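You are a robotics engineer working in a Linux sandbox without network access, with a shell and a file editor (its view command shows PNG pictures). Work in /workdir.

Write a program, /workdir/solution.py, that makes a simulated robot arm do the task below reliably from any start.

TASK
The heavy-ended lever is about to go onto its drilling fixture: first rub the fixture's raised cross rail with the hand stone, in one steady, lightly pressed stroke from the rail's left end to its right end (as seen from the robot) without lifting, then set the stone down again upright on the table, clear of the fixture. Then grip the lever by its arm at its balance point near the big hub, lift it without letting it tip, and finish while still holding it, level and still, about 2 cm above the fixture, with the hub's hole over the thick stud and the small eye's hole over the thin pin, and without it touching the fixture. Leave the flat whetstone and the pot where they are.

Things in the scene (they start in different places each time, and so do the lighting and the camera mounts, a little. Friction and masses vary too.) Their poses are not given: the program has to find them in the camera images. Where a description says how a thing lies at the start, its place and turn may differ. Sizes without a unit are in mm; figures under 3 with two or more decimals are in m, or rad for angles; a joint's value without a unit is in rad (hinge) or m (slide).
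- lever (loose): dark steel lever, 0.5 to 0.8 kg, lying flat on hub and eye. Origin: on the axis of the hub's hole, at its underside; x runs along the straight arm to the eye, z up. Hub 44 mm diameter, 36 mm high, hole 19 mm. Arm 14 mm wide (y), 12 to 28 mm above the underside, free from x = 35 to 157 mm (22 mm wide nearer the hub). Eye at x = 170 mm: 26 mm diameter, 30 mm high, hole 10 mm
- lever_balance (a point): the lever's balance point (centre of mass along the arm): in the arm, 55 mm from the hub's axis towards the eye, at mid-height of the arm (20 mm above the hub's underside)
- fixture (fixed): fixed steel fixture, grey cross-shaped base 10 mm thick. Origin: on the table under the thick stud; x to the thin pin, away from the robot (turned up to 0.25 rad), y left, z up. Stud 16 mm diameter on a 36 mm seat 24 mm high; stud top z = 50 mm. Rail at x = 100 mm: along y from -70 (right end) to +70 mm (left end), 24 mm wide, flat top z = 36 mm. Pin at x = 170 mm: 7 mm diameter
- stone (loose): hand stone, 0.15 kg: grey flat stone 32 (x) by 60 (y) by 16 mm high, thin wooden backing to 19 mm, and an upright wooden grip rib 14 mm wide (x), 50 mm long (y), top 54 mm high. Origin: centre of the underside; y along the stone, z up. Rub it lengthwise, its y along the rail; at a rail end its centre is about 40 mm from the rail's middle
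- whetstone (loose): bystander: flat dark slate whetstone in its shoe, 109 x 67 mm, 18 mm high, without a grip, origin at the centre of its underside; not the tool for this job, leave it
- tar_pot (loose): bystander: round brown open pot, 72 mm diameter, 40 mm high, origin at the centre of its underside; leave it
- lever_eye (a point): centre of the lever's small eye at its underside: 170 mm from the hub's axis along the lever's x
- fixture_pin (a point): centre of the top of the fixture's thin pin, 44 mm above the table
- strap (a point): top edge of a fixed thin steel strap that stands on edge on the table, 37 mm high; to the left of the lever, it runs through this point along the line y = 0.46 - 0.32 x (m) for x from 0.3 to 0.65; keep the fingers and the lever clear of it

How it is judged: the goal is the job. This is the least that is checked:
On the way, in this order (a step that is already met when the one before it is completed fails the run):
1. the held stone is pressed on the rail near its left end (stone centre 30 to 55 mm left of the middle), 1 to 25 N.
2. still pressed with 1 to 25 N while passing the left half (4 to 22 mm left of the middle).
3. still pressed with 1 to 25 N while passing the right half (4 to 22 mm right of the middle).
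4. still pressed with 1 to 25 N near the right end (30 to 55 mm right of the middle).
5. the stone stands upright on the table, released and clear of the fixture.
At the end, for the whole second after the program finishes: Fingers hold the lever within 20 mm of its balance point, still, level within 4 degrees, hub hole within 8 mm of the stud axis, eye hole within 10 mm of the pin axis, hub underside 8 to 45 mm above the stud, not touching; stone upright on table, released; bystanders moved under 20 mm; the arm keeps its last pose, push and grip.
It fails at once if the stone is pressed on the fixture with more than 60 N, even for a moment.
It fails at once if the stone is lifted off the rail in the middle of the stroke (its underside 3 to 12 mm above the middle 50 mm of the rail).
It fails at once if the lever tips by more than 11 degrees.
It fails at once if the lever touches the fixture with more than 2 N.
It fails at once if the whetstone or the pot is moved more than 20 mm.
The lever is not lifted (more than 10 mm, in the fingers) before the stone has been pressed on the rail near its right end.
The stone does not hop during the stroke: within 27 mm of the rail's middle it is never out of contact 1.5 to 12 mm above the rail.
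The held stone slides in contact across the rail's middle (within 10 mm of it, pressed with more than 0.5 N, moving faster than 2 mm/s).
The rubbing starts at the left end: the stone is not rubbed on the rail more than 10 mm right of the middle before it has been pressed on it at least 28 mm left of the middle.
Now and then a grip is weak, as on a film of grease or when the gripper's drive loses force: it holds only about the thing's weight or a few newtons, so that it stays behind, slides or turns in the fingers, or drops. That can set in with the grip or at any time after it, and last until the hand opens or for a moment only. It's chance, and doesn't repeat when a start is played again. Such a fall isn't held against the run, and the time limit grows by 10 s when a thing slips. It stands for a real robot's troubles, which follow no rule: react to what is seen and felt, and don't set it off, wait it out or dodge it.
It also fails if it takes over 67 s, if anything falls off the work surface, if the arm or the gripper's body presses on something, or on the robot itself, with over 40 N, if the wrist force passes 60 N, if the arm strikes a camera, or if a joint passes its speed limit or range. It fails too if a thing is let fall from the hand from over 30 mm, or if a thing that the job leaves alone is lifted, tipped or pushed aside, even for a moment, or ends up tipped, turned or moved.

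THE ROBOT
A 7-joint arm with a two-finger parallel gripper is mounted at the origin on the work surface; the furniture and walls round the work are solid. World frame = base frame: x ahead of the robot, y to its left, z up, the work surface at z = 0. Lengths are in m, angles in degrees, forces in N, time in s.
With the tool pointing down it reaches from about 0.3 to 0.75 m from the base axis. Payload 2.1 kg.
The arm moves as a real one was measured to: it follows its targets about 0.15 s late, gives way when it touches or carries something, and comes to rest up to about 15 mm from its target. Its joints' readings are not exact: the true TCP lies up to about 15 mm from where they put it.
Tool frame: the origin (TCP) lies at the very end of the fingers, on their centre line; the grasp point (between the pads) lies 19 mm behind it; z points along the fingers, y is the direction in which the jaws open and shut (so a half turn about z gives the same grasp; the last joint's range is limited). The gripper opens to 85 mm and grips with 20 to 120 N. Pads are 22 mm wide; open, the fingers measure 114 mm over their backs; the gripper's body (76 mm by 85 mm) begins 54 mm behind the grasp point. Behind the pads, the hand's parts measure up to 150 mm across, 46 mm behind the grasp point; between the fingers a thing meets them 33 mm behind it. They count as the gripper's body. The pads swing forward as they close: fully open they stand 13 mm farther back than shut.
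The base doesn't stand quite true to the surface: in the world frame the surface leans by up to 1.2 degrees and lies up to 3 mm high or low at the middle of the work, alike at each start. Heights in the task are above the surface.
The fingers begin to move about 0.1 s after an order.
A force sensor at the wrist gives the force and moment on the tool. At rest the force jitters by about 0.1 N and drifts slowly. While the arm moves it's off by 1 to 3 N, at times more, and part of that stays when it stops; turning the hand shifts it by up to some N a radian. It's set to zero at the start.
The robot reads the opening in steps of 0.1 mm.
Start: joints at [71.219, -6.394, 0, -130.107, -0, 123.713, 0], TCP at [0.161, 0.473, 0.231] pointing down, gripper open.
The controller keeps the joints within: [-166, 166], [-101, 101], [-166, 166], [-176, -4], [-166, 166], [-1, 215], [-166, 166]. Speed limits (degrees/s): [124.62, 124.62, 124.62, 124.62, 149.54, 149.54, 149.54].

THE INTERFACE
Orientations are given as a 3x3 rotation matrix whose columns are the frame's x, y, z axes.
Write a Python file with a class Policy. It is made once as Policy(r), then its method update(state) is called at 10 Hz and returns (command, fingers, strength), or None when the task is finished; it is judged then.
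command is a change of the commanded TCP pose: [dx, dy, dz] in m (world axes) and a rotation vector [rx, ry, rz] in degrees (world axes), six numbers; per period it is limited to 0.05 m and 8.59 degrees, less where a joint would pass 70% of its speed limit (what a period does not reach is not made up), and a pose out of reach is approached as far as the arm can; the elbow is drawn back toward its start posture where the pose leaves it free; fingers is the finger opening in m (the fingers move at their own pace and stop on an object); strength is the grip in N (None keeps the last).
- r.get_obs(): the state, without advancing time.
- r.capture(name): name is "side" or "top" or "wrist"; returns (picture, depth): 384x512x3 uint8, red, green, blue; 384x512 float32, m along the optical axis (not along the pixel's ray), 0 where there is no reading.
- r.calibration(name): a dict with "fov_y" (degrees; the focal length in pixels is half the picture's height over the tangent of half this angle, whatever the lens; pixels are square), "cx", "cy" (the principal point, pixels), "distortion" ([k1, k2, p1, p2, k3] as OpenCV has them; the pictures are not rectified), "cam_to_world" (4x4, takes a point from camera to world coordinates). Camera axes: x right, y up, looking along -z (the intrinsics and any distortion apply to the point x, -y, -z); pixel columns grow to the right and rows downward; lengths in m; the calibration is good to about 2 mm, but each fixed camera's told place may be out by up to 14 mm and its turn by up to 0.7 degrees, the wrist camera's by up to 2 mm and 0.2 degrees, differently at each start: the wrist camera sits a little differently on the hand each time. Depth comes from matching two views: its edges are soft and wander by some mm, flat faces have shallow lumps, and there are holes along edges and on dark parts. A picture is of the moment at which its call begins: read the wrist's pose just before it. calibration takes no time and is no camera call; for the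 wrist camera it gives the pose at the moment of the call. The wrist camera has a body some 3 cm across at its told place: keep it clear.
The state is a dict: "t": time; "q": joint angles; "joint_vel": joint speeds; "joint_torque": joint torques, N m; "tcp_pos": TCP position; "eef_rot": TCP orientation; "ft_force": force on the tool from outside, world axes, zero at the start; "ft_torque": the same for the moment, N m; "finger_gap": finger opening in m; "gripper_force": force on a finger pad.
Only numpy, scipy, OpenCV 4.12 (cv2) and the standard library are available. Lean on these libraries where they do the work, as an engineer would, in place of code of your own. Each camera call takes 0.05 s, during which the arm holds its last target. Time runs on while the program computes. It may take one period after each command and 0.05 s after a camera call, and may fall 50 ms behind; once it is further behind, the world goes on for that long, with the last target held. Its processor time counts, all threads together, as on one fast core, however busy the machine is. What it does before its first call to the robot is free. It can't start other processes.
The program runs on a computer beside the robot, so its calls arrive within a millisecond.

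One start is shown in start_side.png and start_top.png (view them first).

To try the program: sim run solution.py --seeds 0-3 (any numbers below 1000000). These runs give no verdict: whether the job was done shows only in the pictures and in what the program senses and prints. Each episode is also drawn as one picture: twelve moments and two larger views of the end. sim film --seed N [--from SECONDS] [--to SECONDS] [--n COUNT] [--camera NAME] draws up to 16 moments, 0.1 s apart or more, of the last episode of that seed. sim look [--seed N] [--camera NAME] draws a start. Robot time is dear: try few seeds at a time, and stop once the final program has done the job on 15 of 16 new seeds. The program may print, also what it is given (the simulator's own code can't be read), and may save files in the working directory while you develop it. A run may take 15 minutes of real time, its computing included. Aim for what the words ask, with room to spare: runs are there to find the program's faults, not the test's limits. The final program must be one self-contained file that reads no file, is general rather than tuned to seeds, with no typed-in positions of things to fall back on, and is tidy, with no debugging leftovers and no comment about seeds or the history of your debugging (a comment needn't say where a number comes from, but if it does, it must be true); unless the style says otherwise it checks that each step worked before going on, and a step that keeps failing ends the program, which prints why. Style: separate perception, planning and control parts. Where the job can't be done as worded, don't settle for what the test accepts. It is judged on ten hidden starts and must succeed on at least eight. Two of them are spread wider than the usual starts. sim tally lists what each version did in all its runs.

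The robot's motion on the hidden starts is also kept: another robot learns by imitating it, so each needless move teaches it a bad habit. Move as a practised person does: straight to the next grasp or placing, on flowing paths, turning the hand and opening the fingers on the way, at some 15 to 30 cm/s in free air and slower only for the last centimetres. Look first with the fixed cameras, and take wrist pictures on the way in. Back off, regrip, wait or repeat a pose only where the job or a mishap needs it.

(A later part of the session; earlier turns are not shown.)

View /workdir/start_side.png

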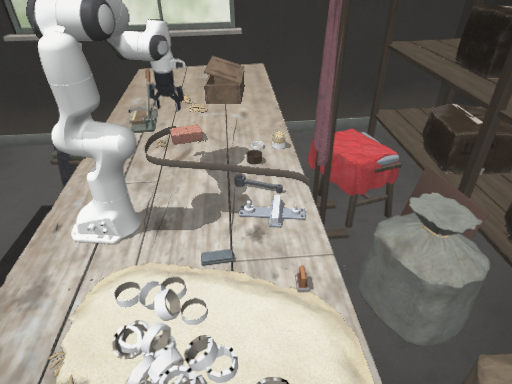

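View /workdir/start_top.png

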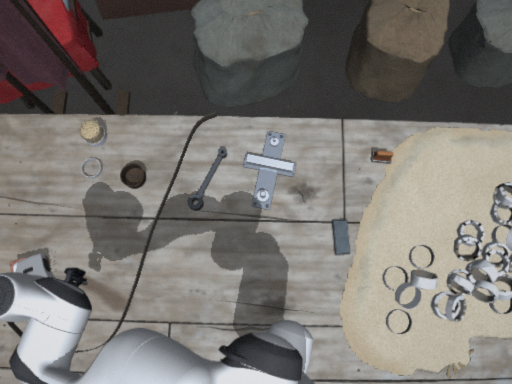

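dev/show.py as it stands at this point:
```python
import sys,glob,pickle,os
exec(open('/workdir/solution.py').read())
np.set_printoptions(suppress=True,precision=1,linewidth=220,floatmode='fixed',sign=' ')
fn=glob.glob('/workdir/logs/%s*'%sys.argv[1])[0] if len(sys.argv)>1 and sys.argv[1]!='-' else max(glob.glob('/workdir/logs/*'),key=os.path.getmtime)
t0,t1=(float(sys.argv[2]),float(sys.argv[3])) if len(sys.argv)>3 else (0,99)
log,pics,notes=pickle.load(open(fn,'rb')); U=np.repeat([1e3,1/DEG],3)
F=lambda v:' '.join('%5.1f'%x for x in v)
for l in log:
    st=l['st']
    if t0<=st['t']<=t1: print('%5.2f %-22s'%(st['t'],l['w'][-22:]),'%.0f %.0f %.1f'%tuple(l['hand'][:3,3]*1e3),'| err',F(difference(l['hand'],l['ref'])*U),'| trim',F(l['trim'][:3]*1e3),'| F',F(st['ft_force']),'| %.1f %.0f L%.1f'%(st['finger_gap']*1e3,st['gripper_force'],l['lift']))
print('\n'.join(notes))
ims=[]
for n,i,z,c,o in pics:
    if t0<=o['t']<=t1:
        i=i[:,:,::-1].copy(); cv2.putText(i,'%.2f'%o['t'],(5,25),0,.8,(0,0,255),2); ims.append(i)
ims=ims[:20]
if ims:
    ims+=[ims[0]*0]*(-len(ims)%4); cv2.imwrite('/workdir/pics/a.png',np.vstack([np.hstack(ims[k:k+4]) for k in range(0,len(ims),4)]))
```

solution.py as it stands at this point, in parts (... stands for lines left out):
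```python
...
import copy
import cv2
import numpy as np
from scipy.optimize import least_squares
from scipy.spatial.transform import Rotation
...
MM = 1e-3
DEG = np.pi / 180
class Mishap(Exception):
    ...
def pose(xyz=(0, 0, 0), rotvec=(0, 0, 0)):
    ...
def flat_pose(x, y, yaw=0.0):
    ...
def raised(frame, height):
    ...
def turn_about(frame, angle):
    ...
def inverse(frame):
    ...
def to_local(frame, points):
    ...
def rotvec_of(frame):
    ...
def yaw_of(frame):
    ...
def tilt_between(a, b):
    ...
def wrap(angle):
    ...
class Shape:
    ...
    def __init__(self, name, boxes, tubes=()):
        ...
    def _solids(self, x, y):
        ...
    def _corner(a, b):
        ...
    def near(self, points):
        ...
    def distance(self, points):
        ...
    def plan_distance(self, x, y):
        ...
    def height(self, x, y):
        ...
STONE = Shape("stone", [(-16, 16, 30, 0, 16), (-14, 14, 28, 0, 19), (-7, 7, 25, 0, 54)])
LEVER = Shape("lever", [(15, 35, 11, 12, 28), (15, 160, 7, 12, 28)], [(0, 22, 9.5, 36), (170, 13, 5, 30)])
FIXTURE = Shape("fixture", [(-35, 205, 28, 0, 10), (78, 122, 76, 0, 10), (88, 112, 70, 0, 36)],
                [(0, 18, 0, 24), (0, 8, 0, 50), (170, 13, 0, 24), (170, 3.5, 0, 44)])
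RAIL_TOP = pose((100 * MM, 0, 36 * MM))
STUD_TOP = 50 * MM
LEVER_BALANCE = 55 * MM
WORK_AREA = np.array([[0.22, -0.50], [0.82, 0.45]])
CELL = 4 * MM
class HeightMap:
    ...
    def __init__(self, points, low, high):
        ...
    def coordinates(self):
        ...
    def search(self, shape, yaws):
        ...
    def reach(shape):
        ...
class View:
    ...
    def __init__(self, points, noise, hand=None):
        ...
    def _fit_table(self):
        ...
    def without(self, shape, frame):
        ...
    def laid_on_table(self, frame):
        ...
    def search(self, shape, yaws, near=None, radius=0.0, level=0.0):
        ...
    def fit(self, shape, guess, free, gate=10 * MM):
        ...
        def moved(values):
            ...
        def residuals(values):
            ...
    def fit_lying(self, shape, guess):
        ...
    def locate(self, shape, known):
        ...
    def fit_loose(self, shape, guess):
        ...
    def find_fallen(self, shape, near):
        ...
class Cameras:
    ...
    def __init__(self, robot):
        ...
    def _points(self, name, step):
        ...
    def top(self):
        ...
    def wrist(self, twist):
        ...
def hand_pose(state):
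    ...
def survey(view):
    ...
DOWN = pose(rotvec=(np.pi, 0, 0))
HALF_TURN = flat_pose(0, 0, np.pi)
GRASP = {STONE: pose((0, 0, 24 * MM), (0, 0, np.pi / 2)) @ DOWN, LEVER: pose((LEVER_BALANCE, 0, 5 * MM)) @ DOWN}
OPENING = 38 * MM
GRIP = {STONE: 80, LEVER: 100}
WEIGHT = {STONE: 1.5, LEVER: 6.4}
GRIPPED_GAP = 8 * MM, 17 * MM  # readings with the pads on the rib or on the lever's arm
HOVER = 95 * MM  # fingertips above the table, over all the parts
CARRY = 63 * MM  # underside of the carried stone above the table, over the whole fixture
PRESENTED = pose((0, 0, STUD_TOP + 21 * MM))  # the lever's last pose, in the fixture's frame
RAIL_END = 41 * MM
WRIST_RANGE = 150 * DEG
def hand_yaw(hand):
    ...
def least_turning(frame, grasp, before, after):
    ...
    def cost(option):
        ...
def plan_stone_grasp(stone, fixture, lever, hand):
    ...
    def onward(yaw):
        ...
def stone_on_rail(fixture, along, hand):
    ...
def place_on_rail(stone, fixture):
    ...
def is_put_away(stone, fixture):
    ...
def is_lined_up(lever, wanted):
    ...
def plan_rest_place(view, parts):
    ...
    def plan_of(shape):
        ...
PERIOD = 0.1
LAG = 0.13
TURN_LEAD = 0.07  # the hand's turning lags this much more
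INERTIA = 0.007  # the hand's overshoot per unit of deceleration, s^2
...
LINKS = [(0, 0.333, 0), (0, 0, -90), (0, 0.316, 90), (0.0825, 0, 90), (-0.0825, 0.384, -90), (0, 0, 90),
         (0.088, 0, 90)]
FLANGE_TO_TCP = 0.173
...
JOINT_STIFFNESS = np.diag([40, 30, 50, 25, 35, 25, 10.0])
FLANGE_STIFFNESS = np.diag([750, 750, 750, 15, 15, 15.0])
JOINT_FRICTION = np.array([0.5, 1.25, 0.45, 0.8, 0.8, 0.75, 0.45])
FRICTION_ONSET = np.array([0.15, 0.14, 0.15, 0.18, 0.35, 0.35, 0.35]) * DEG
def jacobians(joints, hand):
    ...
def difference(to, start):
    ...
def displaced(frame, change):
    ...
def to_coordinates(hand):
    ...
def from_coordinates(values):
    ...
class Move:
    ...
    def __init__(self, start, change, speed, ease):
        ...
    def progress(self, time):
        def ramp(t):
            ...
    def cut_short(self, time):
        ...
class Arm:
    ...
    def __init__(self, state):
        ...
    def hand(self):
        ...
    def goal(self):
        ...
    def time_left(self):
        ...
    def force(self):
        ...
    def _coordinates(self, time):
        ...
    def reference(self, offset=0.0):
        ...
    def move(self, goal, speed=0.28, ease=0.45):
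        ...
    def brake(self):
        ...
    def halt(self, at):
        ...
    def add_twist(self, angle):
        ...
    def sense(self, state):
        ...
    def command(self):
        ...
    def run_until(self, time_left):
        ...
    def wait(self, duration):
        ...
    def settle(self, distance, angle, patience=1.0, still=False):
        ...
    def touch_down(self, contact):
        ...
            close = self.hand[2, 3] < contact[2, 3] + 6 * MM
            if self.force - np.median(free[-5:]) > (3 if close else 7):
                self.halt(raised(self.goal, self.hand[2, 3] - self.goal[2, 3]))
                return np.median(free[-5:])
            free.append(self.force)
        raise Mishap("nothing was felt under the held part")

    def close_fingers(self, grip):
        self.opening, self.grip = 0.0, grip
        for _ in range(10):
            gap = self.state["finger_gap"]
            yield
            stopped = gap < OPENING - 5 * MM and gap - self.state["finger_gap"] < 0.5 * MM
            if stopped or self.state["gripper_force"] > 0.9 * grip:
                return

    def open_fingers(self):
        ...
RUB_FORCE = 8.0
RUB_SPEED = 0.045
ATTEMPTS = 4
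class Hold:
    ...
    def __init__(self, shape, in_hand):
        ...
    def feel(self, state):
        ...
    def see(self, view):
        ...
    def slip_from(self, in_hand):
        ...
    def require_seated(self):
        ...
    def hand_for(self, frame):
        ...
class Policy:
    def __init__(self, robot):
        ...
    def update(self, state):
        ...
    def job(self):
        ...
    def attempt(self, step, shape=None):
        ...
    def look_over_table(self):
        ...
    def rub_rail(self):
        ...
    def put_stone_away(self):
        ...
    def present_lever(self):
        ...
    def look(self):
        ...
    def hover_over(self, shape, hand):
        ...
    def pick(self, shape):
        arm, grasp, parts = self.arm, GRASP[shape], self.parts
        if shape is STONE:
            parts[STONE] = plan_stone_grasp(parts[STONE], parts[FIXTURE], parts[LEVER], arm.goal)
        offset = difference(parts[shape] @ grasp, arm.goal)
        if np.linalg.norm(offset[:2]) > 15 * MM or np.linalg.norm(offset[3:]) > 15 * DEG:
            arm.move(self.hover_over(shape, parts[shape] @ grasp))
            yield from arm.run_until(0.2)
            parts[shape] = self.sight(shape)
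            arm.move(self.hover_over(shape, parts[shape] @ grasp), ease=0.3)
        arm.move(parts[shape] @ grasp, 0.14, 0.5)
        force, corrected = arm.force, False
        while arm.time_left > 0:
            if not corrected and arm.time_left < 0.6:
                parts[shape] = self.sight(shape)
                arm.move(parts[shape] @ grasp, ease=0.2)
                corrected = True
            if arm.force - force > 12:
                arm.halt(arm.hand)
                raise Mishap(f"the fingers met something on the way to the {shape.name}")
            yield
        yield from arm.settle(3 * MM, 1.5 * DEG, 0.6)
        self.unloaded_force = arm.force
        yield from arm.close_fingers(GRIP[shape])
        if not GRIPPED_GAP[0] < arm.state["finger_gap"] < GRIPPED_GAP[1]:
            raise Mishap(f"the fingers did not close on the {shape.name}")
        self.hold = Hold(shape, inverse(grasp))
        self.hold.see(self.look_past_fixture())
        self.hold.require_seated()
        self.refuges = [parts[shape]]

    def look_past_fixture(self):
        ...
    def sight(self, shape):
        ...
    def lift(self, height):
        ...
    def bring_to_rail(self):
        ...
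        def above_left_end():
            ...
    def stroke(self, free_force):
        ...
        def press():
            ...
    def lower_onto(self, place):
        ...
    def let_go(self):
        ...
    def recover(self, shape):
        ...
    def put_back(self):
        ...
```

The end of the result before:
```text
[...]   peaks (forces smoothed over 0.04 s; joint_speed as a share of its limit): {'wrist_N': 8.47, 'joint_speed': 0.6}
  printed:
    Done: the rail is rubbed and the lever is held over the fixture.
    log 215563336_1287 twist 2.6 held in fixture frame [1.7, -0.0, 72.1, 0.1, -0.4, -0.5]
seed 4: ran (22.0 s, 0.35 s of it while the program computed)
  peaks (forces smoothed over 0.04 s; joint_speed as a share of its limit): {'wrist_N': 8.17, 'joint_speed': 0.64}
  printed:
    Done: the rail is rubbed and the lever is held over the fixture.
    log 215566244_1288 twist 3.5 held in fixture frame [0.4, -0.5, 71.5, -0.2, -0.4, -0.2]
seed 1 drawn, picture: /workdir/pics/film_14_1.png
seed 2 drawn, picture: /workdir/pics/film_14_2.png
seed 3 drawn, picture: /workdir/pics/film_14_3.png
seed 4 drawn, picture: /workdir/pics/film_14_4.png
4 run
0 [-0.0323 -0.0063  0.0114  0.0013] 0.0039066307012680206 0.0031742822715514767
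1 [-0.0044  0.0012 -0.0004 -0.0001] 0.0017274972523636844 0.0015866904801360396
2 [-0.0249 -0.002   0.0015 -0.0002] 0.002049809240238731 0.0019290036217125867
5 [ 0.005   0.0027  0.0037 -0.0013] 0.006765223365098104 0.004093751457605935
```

```bash
cd /workdir; cat > dev/audit.py <<'E'
import sys,glob,pickle,os,re
exec(open('/workdir/solution.py').read())
np.set_printoptions(suppress=True,precision=1,linewidth=220)
for fn in sorted(glob.glob('logs/*'),key=os.path.getmtime)[-int(sys.argv[1]):]:
    log,pics,notes=pickle.load(open(fn,'rb'))
    S=[l for l in log if l['w'].endswith('stroke') and l['inh'] is not None]; o=fn[5:14]
    if S:
        k=[i for i,l in enumerate(log) if l is S[0]][0]; free=np.median([l['st']['ft_force'][2] for l in log[k-6:k-1]])
        P=np.array([(inverse(l['fix']@RAIL_TOP)@l['hand']@l['inh'])[:3,3]*1e3 for l in S]); F=np.array([l['st']['ft_force'][2]-free for l in S])
        o+=' rub y %.0f..%.0f |x|<%.1f z %.1f..%.1f F %.1f..%.1f'%(P[0,1],P[-1,1],abs(P[:,0]).max(),P[:,2].min(),P[:,2].max(),F[2:].min(),F.max())
    C=[i for i in range(1,len(log)) if log[i]['w'].endswith('close_fingers') and not log[i-1]['w'].endswith('close_fingers')]
    for i in C: o+=' | grasp t%.1f under %.1f wait %d'%(log[i]['st']['t'],(min(l['hand'][2,3] for l in log[i-8:i+1])-log[i]['ref'][2,3])*1e3,sum(l['w'].endswith('settle') for l in log[i-8:i]))
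    mv=[np.array(eval(n.split('moved ')[1])) for n in notes if 'INHAND' in n]
    o+=' | inhand '+' '.join('%.1f/%.1f'%(np.linalg.norm(m[:3]),np.linalg.norm(m[3:])) for m in mv)
    o+=' | minshare %.2f'%min(float(n.split('share ')[1][:4]) for n in notes)
    dips=[l['st']['t'] for a,l in zip(log,log[1:]) if l['inh'] is not None and a['inh'] is not None and abs(l['st']['gripper_force']-a['st']['gripper_force'])>4]
    print(o,'| dips',np.array(dips))
E
python3 dev/audit.py 4; python3 dev/show.py 215563336 2.6 9 | cut -c1-150 | grep -v fit;  python3 dev/show.py 215563336 16.5 25 | cut -c1-150
```

View /workdir/pics/film_14_2.png

```text
215562667 rub y 41..-40 |x|<1.3 z -0.3..1.2 F 6.6..10.2 | grasp t5.2 under -1.5 wait 1 | grasp t18.4 under -0.3 wait 0 | inhand 3.2/0.9 0.2/1.3 0.4/0.5 0.3/0.3 0.4/0.5 0.9/1.1 2.8/0.2 0.0/0.1 0.1/0.2 0.1/0.4 | minshare 0.95 | dips []
215563336 rub y 42..-40 |x|<1.0 z -0.1..1.8 F 7.2..9.4 | grasp t5.3 under -1.4 wait 0 | grasp t17.8 under -0.4 wait 0 | inhand 3.1/1.2 0.6/2.6 0.7/0.9 0.1/0.2 0.1/0.9 1.0/0.8 3.2/0.9 0.2/0.1 0.2/0.5 0.2/0.6 | minshare 0.95 | dips []
215566244 rub y 41..-40 |x|<1.3 z -0.8..0.9 F 7.1..9.1 | grasp t5.0 under -1.8 wait 0 | grasp t17.6 under -0.3 wait 0 | inhand 2.8/1.9 0.5/1.0 0.0/0.6 0.2/0.5 0.1/0.3 0.4/0.4 2.6/0.3 0.1/0.5 0.2/0.4 0.2/0.5 | minshare 0.94 | dips []
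215568378 rub y 41..-40 |x|<0.9 z -0.8..0.6 F 6.7..9.2 | grasp t4.7 under -2.1 wait 0 | grasp t17.4 under -0.3 wait 0 | inhand 1.7/1.5 0.0/2.9 0.3/0.5 0.1/0.2 0.2/0.9 1.4/1.3 2.5/0.6 0.2/1.0 0.2/0.3 0.2/0.2 | minshare 0.94 | dips []
 2.68 ub_rail/pick/run_until 412 29 168.5 | err  -3.8   0.1   1.8   0.1  -0.3   0.0 | trim  -0.0  -0.0   0.0 | F   0.1   0.4  -1.3 | 38.0 0 L0.0
 2.78 ub_rail/pick/run_until 425 3 165.4 | err  -4.5  -1.3   2.1  -0.3  -0.5   0.2 | trim  -0.0  -0.0   0.0 | F  -0.4  -0.9  -0.2 | 38.0 0 L0.0
 2.88 ub_rail/pick/run_until 437 -19 162.4 | err  -6.5   1.1   2.5   0.3  -0.3  -0.0 | trim  -0.0  -0.0   0.0 | F  -1.0   0.1  -0.8 | 38.0 0 L0.0
 2.98 ub_rail/pick/run_until 450 -40 159.8 | err  -7.5   4.0   3.4   0.9  -0.2  -0.1 | trim   0.0  -0.0   0.0 | F  -0.6   0.4  -0.5 | 38.0 0 L0.0
 3.08 ub_rail/pick/run_until 463 -62 157.2 | err  -7.8   5.7   4.2   1.1  -0.2  -0.1 | trim   0.0  -0.0   0.0 | F  -2.6   0.4  -0.8 | 38.0 0 L0.0
 3.18 ub_rail/pick/run_until 477 -86 154.4 | err  -8.0   6.2   4.8   1.1  -0.4  -0.1 | trim   0.0  -0.1   0.0 | F  -1.2   0.7  -0.6 | 38.0 0 L0.0
 3.28 ub_rail/pick/run_until 490 -111 151.4 | err  -8.3   5.3   5.2   0.9  -0.5  -0.2 | trim   0.0  -0.1  -0.0 | F   0.5   0.3  -0.4 | 38.0 0 L0.0
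 3.38 ub_rail/pick/run_until 504 -138 148.5 | err  -8.1   2.8   5.7   0.6  -0.8  -0.2 | trim   0.0  -0.1  -0.0 | F  -1.6  -0.7  -0.2 | 38.0 0 L0.0
 3.48 ub_rail/pick/run_until 518 -164 145.3 | err  -7.9   0.5   6.1  -0.0  -0.9  -0.2 | trim   0.1  -0.1  -0.0 | F  -1.1   0.6   0.6 | 38.0 0 L0.0
 3.58 ub_rail/pick/run_until 531 -188 141.8 | err  -8.7   0.6   6.0  -0.4  -0.7  -0.2 | trim   0.1  -0.1  -0.0 | F  -1.9   0.5   0.2 | 38.0 0 L0.0
 3.68 ub_rail/pick/run_until 545 -211 138.1 | err  -8.7   1.6   5.6  -0.6  -0.6  -0.1 | trim   0.1  -0.1  -0.0 | F  -0.4   0.9   0.7 | 38.0 0 L0.0
 3.78 ub_rail/pick/run_until 559 -234 133.9 | err  -8.6   2.5   4.9  -0.7  -0.5  -0.1 | trim   0.1  -0.1  -0.0 | F  -0.0   0.5   0.5 | 38.0 0 L0.0
 3.88 ub_rail/pick/run_until 573 -258 129.7 | err  -8.8   2.7   4.1  -0.8  -0.4  -0.0 | trim   0.1  -0.1  -0.0 | F  -1.1   1.0  -0.2 | 38.0 0 L0.0
 3.98 ub_rail/pick/run_until 586 -282 125.8 | err  -9.2   2.9   3.6  -0.8  -0.3  -0.0 | trim   0.1  -0.1  -0.0 | F  -0.4  -0.7   0.5 | 38.0 0 L0.0
 4.08 ub_rail/pick/run_until 599 -306 122.1 | err  -9.7   3.5   3.4  -0.8  -0.3  -0.1 | trim   0.2  -0.1  -0.1 | F  -0.7   0.2   0.2 | 38.0 0 L0.0
 4.18 attempt/rub_rail/pick  616 -335 115.7 | err -10.2   4.7   1.3  -0.5  -0.2  -0.3 | trim   0.6  -0.3  -0.1 | F   0.3  -0.4  -1.0 | 38.0 0 L0.0
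 4.33 attempt/rub_rail/pick  624 -345 111.1 | err  -8.9   5.3  -1.7  -0.1  -0.1  -0.4 | trim   1.3  -0.7   0.0 | F  -0.7  -1.9  -0.9 | 38.0 0 L0.0
 4.43 attempt/rub_rail/pick  630 -349 107.6 | err  -5.6   5.4  -3.8   0.2  -0.1  -0.3 | trim   1.5  -1.0   0.2 | F  -0.9  -0.1   0.4 | 38.0 0 L0.0
 4.53 attempt/rub_rail/pick  634 -350 103.5 | err  -1.0   4.7  -4.0   0.7  -0.3  -0.1 | trim   1.6  -1.1   0.3 | F  -0.6   0.7   0.4 | 38.0 0 L0.0
 4.63 attempt/rub_rail/pick  633 -353 91.6 | err  -0.5   0.9  -2.5   0.7   0.4   0.0 | trim   1.6  -1.1   0.4 | F  -1.8   0.7   0.5 | 38.0 0 L0.0
 4.78 attempt/rub_rail/pick  632 -356 80.3 | err  -0.9  -1.4  -0.8   0.3   0.8   0.3 | trim   1.6  -1.1   0.4 | F  -1.1  -0.8  -0.2 | 38.0 0 L0.0
 4.88 attempt/rub_rail/pick  633 -354 68.0 | err   0.3   0.6   0.9   0.4   0.7   0.4 | trim   1.6  -1.1   0.3 | F  -0.7   1.4   0.2 | 38.0 0 L0.0
 4.98 attempt/rub_rail/pick  633 -352 54.3 | err   0.8   2.3  -0.6   0.8   0.5   0.6 | trim   1.5  -1.2   0.4 | F  -1.1   0.7  -1.0 | 38.0 0 L0.0
 5.08 attempt/rub_rail/pick  632 -353 44.2 | err   1.0   1.8  -2.0   0.9   0.3   0.4 | trim   1.4  -1.4   0.6 | F  -0.5  -0.4  -0.9 | 38.0 0 L0.0
 5.18 attempt/rub_rail/pick  632 -355 39.5 | err   0.7   0.2  -2.2   0.7   0.3   0.1 | trim   1.3  -1.5   0.9 | F  -1.1  -0.0  -1.0 | 38.0 0 L0.0
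 5.28 ail/pick/close_fingers 631 -357 39.2 | err  -0.0  -1.7  -1.4   0.1   0.5   0.1 | trim   1.3  -1.2   1.1 | F  -0.9   0.0  -0.6 | 38.0 0 L0.0
 5.38 ail/pick/close_fingers 631 -358 39.1 | err  -0.2  -2.7  -1.4  -0.3   0.7   0.1 | trim   1.4  -0.8   1.4 | F  -0.7   0.1   0.1 | 38.0 0 L0.0
 5.48 ail/pick/close_fingers 633 -356 38.4 | err   1.4  -1.0  -2.1  -0.1   0.4   0.3 | trim   1.1  -0.6   1.7 | F  -0.9   0.4   0.0 | 24.7 0 L0.0
 5.58 ub_rail/lift/run_until 634 -355 38.8 | err   2.8   0.5  -1.7   0.7  -0.2   0.2 | trim   0.8  -0.7   1.9 | F  -0.1  -0.4  -0.7 | 13.0 78 L1.5
 5.73 ub_rail/lift/run_until 633 -355 38.3 | err   1.6   0.0  -2.2   0.9  -0.3   0.2 | trim   0.6  -0.7   2.1 | F  -1.1   0.3  -1.5 | 13.0 78 L1.5
 5.83 ub_rail/lift/run_until 632 -357 39.5 | err   0.5  -2.2  -2.3   0.3   0.1   0.3 | trim   0.6  -0.6   2.2 | F  -1.1   0.2  -2.7 | 13.0 78 L1.5
 5.93 ub_rail/lift/run_until 633 -359 45.7 | err   1.6  -4.0  -1.6  -0.5   0.1   0.2 | trim   0.6  -0.5   2.3 | F  -0.8   0.9  -2.3 | 13.0 78 L1.5
 6.03 ring_to_rail/run_until 634 -359 63.7 | err   3.1  -3.8  -0.6  -0.8   0.0   0.2 | trim   0.5  -0.4   2.3 | F  -1.2   0.0  -2.0 | 13.0 78 L1.5
 6.18 ring_to_rail/run_until 635 -358 77.2 | err   3.4  -2.7  -1.1  -0.7  -0.1   0.3 | trim   0.4  -0.3   2.3 | F  -0.3  -0.6  -0.6 | 13.0 78 L1.5
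 6.28 ring_to_rail/run_until 634 -355 87.4 | err   3.4  -1.7  -3.2  -0.4  -0.2  -0.1 | trim   0.4  -0.3   2.4 | F  -0.9   0.0  -1.2 | 13.0 78 L1.5
 6.38 ring_to_rail/run_until 633 -349 94.9 | err   4.5  -1.4  -3.5  -0.0  -0.3  -0.5 | trim   0.3  -0.3   2.4 | F  -0.5  -0.4  -1.0 | 13.0 78 L1.5
 6.48 ring_to_rail/run_until 630 -337 97.7 | err   5.1  -1.9  -3.4   0.3  -0.0  -0.7 | trim   0.3  -0.3   2.4 | F  -0.7  -1.1  -0.5 | 13.0 78 L1.5
 6.58 ring_to_rail/run_until 625 -320 97.7 | err   5.8  -3.7  -3.3   0.3   0.5  -0.6 | trim   0.3  -0.3   2.4 | F  -1.0  -0.4  -0.9 | 13.0 78 L1.5
 6.68 ring_to_rail/run_until 620 -298 97.3 | err   7.8  -4.7  -3.2   0.1   0.8  -0.3 | trim   0.3  -0.3   2.4 | F  -0.6   1.2  -1.8 | 13.0 78 L1.5
 6.78 ring_to_rail/run_until 614 -275 97.4 | err   9.1  -4.6  -2.6   0.0   1.0  -0.2 | trim   0.3  -0.3   2.4 | F   0.9   0.6  -2.1 | 13.0 78 L1.5
 6.88 ring_to_rail/run_until 607 -252 97.3 | err   9.1  -4.4  -2.3   0.1   1.0  -0.1 | trim   0.3  -0.3   2.4 | F  -0.6  -0.1  -2.7 | 13.0 78 L1.5
 6.98 ring_to_rail/run_until 599 -229 97.0 | err   8.3  -3.9  -2.2   0.2   1.0  -0.2 | trim   0.3  -0.3   2.4 | F  -0.1   0.7  -2.0 | 13.0 78 L1.5
 7.08 ring_to_rail/run_until 586 -194 96.5 | err   6.7  -3.5  -1.9   0.2   1.1  -0.1 | trim   0.3  -0.3   2.4 | F   0.4   0.1  -1.6 | 13.0 78 L1.5
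 7.23 ring_to_rail/run_until 579 -173 96.6 | err   6.4  -5.4  -1.4  -0.0   1.0   0.4 | trim   0.2  -0.2   2.4 | F   0.2   0.8  -1.9 | 13.0 78 L1.5
 7.33 /lower_onto/touch_down 572 -156 96.5 | err   6.5  -8.6  -0.9  -0.1   0.8   0.7 | trim   0.1  -0.0   2.4 | F  -1.3  -1.0  -0.7 | 13.0 78 L1.5
 7.43 /lower_onto/touch_down 567 -137 95.5 | err   5.0  -5.4  -1.1  -0.1   0.7   0.8 | trim  -0.2   0.3   2.5 | F  -0.2   1.5  -2.2 | 13.0 78 L1.5
 7.53 /lower_onto/touch_down 563 -125 94.7 | err   3.1  -2.0  -0.7  -0.1   0.5   0.7 | trim  -0.5   0.5   2.6 | F   0.5   1.4  -1.7 | 13.0 78 L1.5
 7.63 /lower_onto/touch_down 560 -121 93.6 | err   0.8  -1.2   0.2  -0.1   0.4   0.4 | trim  -0.6   0.6   2.5 | F  -0.3   1.0  -1.4 | 13.0 78 L1.5
 7.73 /lower_onto/touch_down 559 -120 91.0 | err  -1.3  -1.0   0.9  -0.0   0.2   0.0 | trim  -0.5   0.6   2.5 | F  -0.1  -0.5  -1.4 | 13.0 78 L1.5
 7.83 /lower_onto/touch_down 557 -119 87.4 | err  -2.7   0.5   1.7  -0.0   0.1   0.1 | trim  -0.2   0.6   2.3 | F  -0.6  -0.4  -1.2 | 13.0 78 L1.5
 7.93 /lower_onto/touch_down 557 -118 82.6 | err  -2.6   1.9   1.9   0.1   0.1   0.2 | trim   0.0   0.4   2.1 | F  -0.9   0.6  -1.2 | 13.0 78 L1.5
 8.03 /lower_onto/touch_down 558 -118 78.0 | err  -2.1   1.8   1.1   0.1   0.0   0.2 | trim   0.3   0.2   2.0 | F  -0.6   0.0  -1.7 | 13.0 78 L1.5
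 8.13 /lower_onto/touch_down 558 -119 74.9 | err  -1.7   0.7   0.3   0.1   0.0   0.1 | trim   0.5   0.1   2.0 | F  -0.7  -0.3  -1.7 | 13.0 78 L1.5
 8.23 /lower_onto/touch_down 559 -120 73.1 | err  -1.2  -0.2   0.1   0.0  -0.0   0.1 | trim   0.6   0.1   2.0 | F  -0.5   0.1  -1.5 | 13.0 78 L1.5
 8.33 /lower_onto/touch_down 559 -120 71.5 | err  -0.9  -0.1   0.1   0.0  -0.0   0.1 | trim   0.8   0.1   1.9 | F  -0.2  -0.0  -1.5 | 13.0 78 L1.5
 8.43 /lower_onto/touch_down 559 -119 69.9 | err  -0.7   0.6   0.0   0.1  -0.0   0.2 | trim   0.9   0.1   1.9 | F  -0.3  -0.1  -1.3 | 13.0 78 L1.5
 8.53 /lower_onto/touch_down 560 -119 69.1 | err  -0.3   0.9   0.8   0.1  -0.1   0.2 | trim   0.9  -0.0   1.8 | F  -0.1   0.2  -1.2 | 13.0 78 L1.5
 8.63 ttempt/rub_rail/stroke 560 -119 68.9 | err  -0.1   0.7   0.0   0.1  -0.1   0.2 | trim   0.9  -0.2   1.8 | F  -1.4   0.8   1.9 | 13.0 79 L-6.5
 8.73 ttempt/rub_rail/stroke 560 -119 68.9 | err  -0.2   0.7  -0.1   0.2  -0.1   0.1 | trim   0.9  -0.3   1.8 | F  -1.8   0.5   3.6 | 13.0 79 L-7.1
 8.83 ttempt/rub_rail/stroke 560 -119 68.8 | err  -0.2   0.7  -0.1   0.1  -0.1   0.0 | trim   1.0  -0.4   1.8 | F  -2.1   0.8   6.7 | 13.0 79 L-7.0
 8.93 ttempt/rub_rail/stroke 560 -119 68.8 | err  -0.2   0.8  -0.1  -0.0  -0.0  -0.0 | trim   1.0  -0.5   1.8 | F  -1.6   1.1   7.3 | 13.0 79 L-6.9
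16.58 mpt/present_lever/pick 491 84 102.5 | err   3.5  -1.2   0.2  -0.6   0.1   1.2 | trim   1.1  -0.9   2.3 | F  -0.7  -0.9   0.6 | 38.0 0 L0.0
16.73 mpt/present_lever/pick 487 92 102.9 | err   3.4  -2.6   0.8  -0.5  -0.0   1.6 | trim   0.9  -0.8   2.2 | F  -0.4  -1.1  -0.0 | 38.0 0 L0.0
16.83 mpt/present_lever/pick 486 94 102.4 | err   3.4  -4.5   1.3  -0.4  -0.2   1.3 | trim   0.7  -0.6   2.2 | F   0.5  -1.6  -0.2 | 38.0 0 L0.0
16.93 mpt/present_lever/pick 486 97 99.1 | err   1.4  -3.3   2.3  -0.3  -0.3   0.6 | trim   0.7  -0.5   2.1 | F  -0.4  -1.1   1.2 | 38.0 0 L0.0
17.03 mpt/present_lever/pick 486 100 91.0 | err  -1.1  -1.0   2.6  -0.0  -0.3   0.2 | trim   0.7  -0.5   2.1 | F  -0.4  -1.6   1.5 | 38.0 0 L0.0
17.13 mpt/present_lever/pick 488 103 72.0 | err  -2.9  -0.5   2.7  -0.2  -0.0   0.2 | trim   0.8  -0.5   2.0 | F  -0.1  -1.4  -0.3 | 38.0 0 L0.0
17.28 mpt/present_lever/pick 488 102 58.6 | err  -3.0  -1.0   3.4  -0.4   0.0   0.2 | trim   0.9  -0.5   1.9 | F   0.1  -2.4  -1.8 | 38.0 0 L0.0
17.38 mpt/present_lever/pick 489 103 46.9 | err  -2.2  -0.8   5.6  -0.3  -0.0   0.2 | trim   0.9  -0.4   1.7 | F   0.1  -2.6   0.1 | 38.0 0 L0.0
17.48 mpt/present_lever/pick 489 103 33.8 | err  -1.9  -1.2   4.9  -0.4   0.0   0.4 | trim   1.0  -0.4   1.5 | F   0.2  -2.0  -1.1 | 38.0 0 L0.0
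17.58 mpt/present_lever/pick 489 103 22.6 | err  -1.4  -1.3   2.8  -0.4   0.0   0.5 | trim   1.2  -0.2   1.2 | F  -0.6  -1.8  -0.9 | 38.0 0 L0.0
17.68 mpt/present_lever/pick 490 104 15.6 | err  -0.2  -1.0   1.0  -0.4   0.0   0.5 | trim   1.2  -0.1   1.0 | F   0.4  -2.1  -0.2 | 38.0 0 L0.0
17.78 ver/pick/close_fingers 491 104 12.5 | err   1.1  -0.8  -0.4  -0.3  -0.0   0.5 | trim   1.0   0.0   1.1 | F   0.2  -1.6  -0.4 | 38.0 0 L0.0
17.88 ver/pick/close_fingers 492 104 11.7 | err   1.5  -0.6  -1.1  -0.3  -0.1   0.5 | trim   0.8   0.1   1.3 | F  -0.1  -1.9  -0.5 | 38.0 0 L0.0
17.98 ver/pick/close_fingers 492 104 11.7 | err   1.5  -0.5  -1.0  -0.3  -0.1   0.5 | trim   0.6   0.2   1.4 | F  -0.1  -1.9  -0.2 | 24.7 0 L0.0
18.08 t_lever/lift/run_until 491 104 12.2 | err   1.0  -0.3  -0.6  -0.3  -0.1   0.4 | trim   0.4   0.3   1.5 | F  -0.2  -1.7  -3.7 | 11.9 99 L6.4
18.23 t_lever/lift/run_until 491 104 12.2 | err   0.8  -0.4  -0.6  -0.2  -0.1   0.4 | trim   0.4   0.3   1.6 | F   0.6  -2.0  -2.8 | 11.9 99 L6.4
18.33 t_lever/lift/run_until 492 105 13.2 | err   1.4  -0.1  -0.8  -0.2  -0.2   0.3 | trim   0.3   0.3   1.6 | F  -0.4  -1.5  -5.8 | 11.9 99 L6.4
18.43 t_lever/lift/run_until 494 105 18.5 | err   3.5   0.5  -1.0  -0.1  -0.5   0.3 | trim   0.2   0.3   1.6 | F  -0.3  -1.6  -5.8 | 11.9 99 L6.4
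18.53 t_lever/lift/run_until 495 106 28.6 | err   5.0   0.9  -1.4  -0.1  -0.7   0.3 | trim   0.1   0.3   1.6 | F   0.8  -1.6  -5.8 | 11.9 99 L6.4
18.63 resent_lever/run_until 497 106 49.4 | err   6.2   1.1  -1.1  -0.1  -0.8   0.2 | trim  -0.1   0.2   1.7 | F  -0.0  -1.9  -5.1 | 11.9 99 L6.4
18.78 resent_lever/run_until 496 106 62.4 | err   6.1   1.0  -1.0  -0.1  -0.8   0.1 | trim  -0.4   0.2   1.7 | F  -0.0  -1.7  -4.1 | 11.9 99 L6.4
18.88 resent_lever/run_until 495 104 70.7 | err   4.8   0.7  -1.4  -0.1  -0.7   0.0 | trim  -0.5   0.2   1.8 | F  -0.2  -0.8  -5.0 | 11.9 99 L6.4
18.98 resent_lever/run_until 494 99 75.7 | err   3.5   0.4  -0.3  -0.1  -0.6   0.1 | trim  -0.5   0.2   1.8 | F  -0.5  -0.4  -3.9 | 11.9 99 L6.4
19.08 resent_lever/run_until 494 89 77.9 | err   2.7  -0.4   1.1  -0.2  -0.5   0.1 | trim  -0.5   0.2   1.8 | F  -0.3  -0.8  -5.2 | 11.9 99 L6.4
19.18 resent_lever/run_until 496 73 78.8 | err   2.6  -1.4   1.5  -0.2  -0.5   0.0 | trim  -0.6   0.2   1.8 | F  -1.0  -2.2  -5.4 | 11.9 99 L6.4
19.28 resent_lever/run_until 498 54 79.7 | err   2.9  -2.0   1.7  -0.2  -0.5  -0.2 | trim  -0.6   0.2   1.8 | F  -0.3  -2.2  -4.9 | 11.9 99 L6.4
19.38 resent_lever/run_until 500 34 80.4 | err   2.9  -1.9   1.8  -0.2  -0.5  -0.3 | trim  -0.6   0.2   1.8 | F   0.7  -3.1  -5.2 | 11.9 99 L6.4
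19.48 resent_lever/run_until 501 15 80.9 | err   2.1  -1.2   1.6  -0.2  -0.5  -0.4 | trim  -0.6   0.2   1.8 | F   1.0  -2.3  -5.5 | 11.9 99 L6.4
19.58 resent_lever/run_until 502 -4 81.2 | err   0.7  -0.6   1.2  -0.2  -0.5  -0.4 | trim  -0.6   0.2   1.8 | F   0.2  -1.2  -5.2 | 11.9 99 L6.4
19.68 resent_lever/run_until 503 -24 82.5 | err   0.2  -0.1   1.9  -0.3  -0.6  -0.4 | trim  -0.6   0.2   1.7 | F   0.2  -0.8  -4.4 | 11.9 99 L6.4
19.78 resent_lever/run_until 506 -43 83.9 | err   0.6  -0.0   2.6  -0.3  -0.7  -0.4 | trim  -0.6   0.2   1.7 | F   0.9  -3.5  -4.3 | 11.9 99 L6.4
19.88 resent_lever/run_until 508 -64 84.7 | err   0.7  -0.3   2.7  -0.3  -0.7  -0.5 | trim  -0.6   0.2   1.7 | F  -0.2  -1.0  -5.0 | 11.9 99 L6.4
19.98 lever/settle/run_until 510 -94 85.4 | err   0.3  -0.5   2.4  -0.3  -0.7  -0.5 | trim  -0.6   0.2   1.7 | F  -0.6  -1.6  -4.3 | 11.9 99 L6.4
20.13 lever/settle/run_until 512 -112 85.9 | err  -0.1   1.3   2.2  -0.3  -0.7  -0.9 | trim  -0.6   0.2   1.7 | F   0.2  -2.9  -5.5 | 11.9 99 L6.4
20.23 lever/settle/run_until 514 -126 86.4 | err  -0.3   5.0   2.0  -0.3  -0.7  -1.1 | trim  -0.6   0.1   1.7 | F  -0.2  -0.3  -5.2 | 11.9 99 L6.4
20.33 lever/settle/run_until 516 -143 87.7 | err  -0.0   2.9   2.3  -0.3  -0.7  -1.0 | trim  -0.6  -0.0   1.6 | F   0.0  -2.2  -5.5 | 11.9 99 L6.4
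20.43 lever/settle/run_until 518 -155 88.5 | err  -0.0  -0.2   2.1  -0.3  -0.7  -1.0 | trim  -0.6  -0.0   1.4 | F   0.4  -3.4  -5.1 | 11.9 99 L6.4
20.53 lever/settle/run_until 519 -159 88.6 | err   0.2  -1.3   1.4  -0.3  -0.6  -0.9 | trim  -0.6   0.2   1.2 | F   0.5  -2.5  -4.9 | 11.9 99 L6.4
20.63 t/present_lever/settle 520 -160 88.3 | err   0.7  -0.8   0.8  -0.2  -0.4  -0.6 | trim  -0.7   0.3   1.0 | F   0.5  -1.4  -5.4 | 11.9 99 L6.4
20.73 t/present_lever/settle 521 -159 88.1 | err   1.3  -0.2   0.5  -0.2  -0.3  -0.3 | trim  -0.9   0.3   1.0 | F  -0.0  -1.3  -5.1 | 11.9 99 L6.4
20.83 t/present_lever/settle 521 -159 88.1 | err   1.5  -0.4   0.5  -0.1  -0.3  -0.1 | trim  -1.2   0.4   0.9 | F   0.5  -1.5  -5.2 | 11.9 99 L6.4
20.93 t/present_lever/settle 521 -159 88.1 | err   1.3  -0.7   0.5  -0.1  -0.2  -0.1 | trim  -1.4   0.5   0.8 | F   0.5  -1.5  -4.9 | 11.9 99 L6.4
21.03 t/present_lever/settle 521 -160 88.0 | err   1.1  -0.9   0.4  -0.1  -0.2  -0.1 | trim  -1.6   0.7   0.7 | F   0.4  -1.3  -5.1 | 11.9 99 L6.4
21.13 t/present_lever/settle 521 -159 88.0 | err   1.2  -0.7   0.4  -0.0  -0.2  -0.1 | trim  -1.7   0.8   0.7 | F   0.5  -1.3  -5.1 | 11.9 99 L6.4
21.23 t/present_lever/settle 521 -159 87.9 | err   1.3  -0.2   0.4   0.0  -0.2  -0.0 | trim  -2.0   0.8   0.6 | F   0.5  -1.2  -5.2 | 11.9 99 L6.4
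21.33 t/present_lever/settle 521 -158 87.9 | err   1.4   0.2   0.3   0.0  -0.2  -0.0 | trim  -2.2   0.8   0.6 | F   0.3  -1.4  -5.3 | 11.9 99 L6.4
21.43 t/present_lever/settle 521 -158 87.9 | err   1.4   0.3   0.3   0.1  -0.2  -0.0 | trim  -2.4   0.7   0.5 | F   0.4  -1.2  -5.2 | 11.9 99 L6.4
21.53 t/present_lever/settle 521 -159 87.9 | err   1.4   0.1   0.3   0.1  -0.3  -0.0 | trim  -2.6   0.7   0.5 | F   0.2  -1.4  -5.2 | 11.9 99 L6.4
21.63                        521 -159 87.8 | err   1.3  -0.0   0.2   0.1  -0.3  -0.1 | trim  -2.6   0.7   0.5 | F   0.2  -1.4  -5.1 | 11.9 99 L6.4
0.00 fit fixture [458.4, -163.9, 12.0, -0.9, -0.7, 1.7] share 0.99 moved [-0.6, -3.9, -0.0, -0.0, 0.0, 1.7]
0.00 fit lever [436.5, 129.7, 7.0, -0.7, -0.9, -34.4] share 0.99 moved [-1.0, -2.7, -0.0, -0.0, 0.0, 1.6]
0.00 fit stone [635.9, -355.6, 17.2, -1.1, -0.4, 25.6] share 0.99 moved [0.2, 0.3, 0.0, 0.0, -0.0, -4.4]
4.18 fit stone [633.2, -354.9, 16.9, -2.1, -0.6, 26.7] share 0.99 moved [1.4, -0.0, -0.0, -0.0, -0.0, -2.9]
4.63 fit stone [631.8, -356.0, 16.5, -2.2, -0.5, 26.1] share 0.99 moved [1.7, -2.2, 0.0, -0.0, 0.0, -4.6]
5.58 fit stone INHAND share 1.00 moved [-1.1, 1.7, 2.4, -0.3, 0.7, 0.9]
6.03 fit stone INHAND share 0.99 moved [0.6, 0.1, -0.0, 0.1, -2.1, -1.5]
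7.08 fit stone INHAND share 0.99 moved [-0.7, -0.1, 0.1, -0.2, -0.1, 0.9]
7.08 fit fixture [459.1, -169.1, 8.5, -1.7, -1.5, 4.3] share 0.95 moved [-3.4, -1.1, 0.0, 0.0, 0.0, 2.6]
11.13 fit stone INHAND share 0.99 moved [-0.0, -0.0, 0.1, 0.2, 0.0, 0.1]
12.28 fit stone INHAND share 0.99 moved [0.0, 0.0, -0.1, 0.2, 0.7, -0.5]
14.23 fit stone INHAND share 0.98 moved [0.9, -0.5, -0.2, -0.2, -0.7, -0.3]
16.58 fit lever [446.3, 134.8, 5.0, -0.6, -2.3, -35.0] share 0.96 moved [-2.5, -0.3, -0.0, -0.0, 0.0, -0.6]
17.13 fit lever [445.5, 136.2, 5.5, -0.5, -2.3, -35.1] share 0.98 moved [-1.5, 0.7, -0.0, -0.0, 0.0, -0.1]
18.08 fit lever INHAND share 0.98 moved [-3.0, 0.6, 0.9, 0.0, 0.3, 0.9]
18.63 fit lever INHAND share 0.99 moved [0.2, -0.0, -0.1, 0.1, -0.0, -0.1]
19.98 fit lever INHAND share 0.99 moved [-0.1, 0.1, 0.1, 0.2, 0.1, 0.5]
19.98 fit fixture [463.9, -160.8, 10.4, -1.6, -1.7, 2.1] share 0.98 moved [3.1, 2.3, -0.0, -0.0, 0.0, 0.4]
21.63 fit lever INHAND share 0.99 moved [-0.2, -0.1, -0.0, -0.1, -0.0, -0.6]
21.63 fit fixture [463.2, -161.1, 9.2, -1.8, -1.6, 1.9] share 0.95 moved [-0.7, -0.2, 0.0, 0.0, -0.0, -0.2]
```

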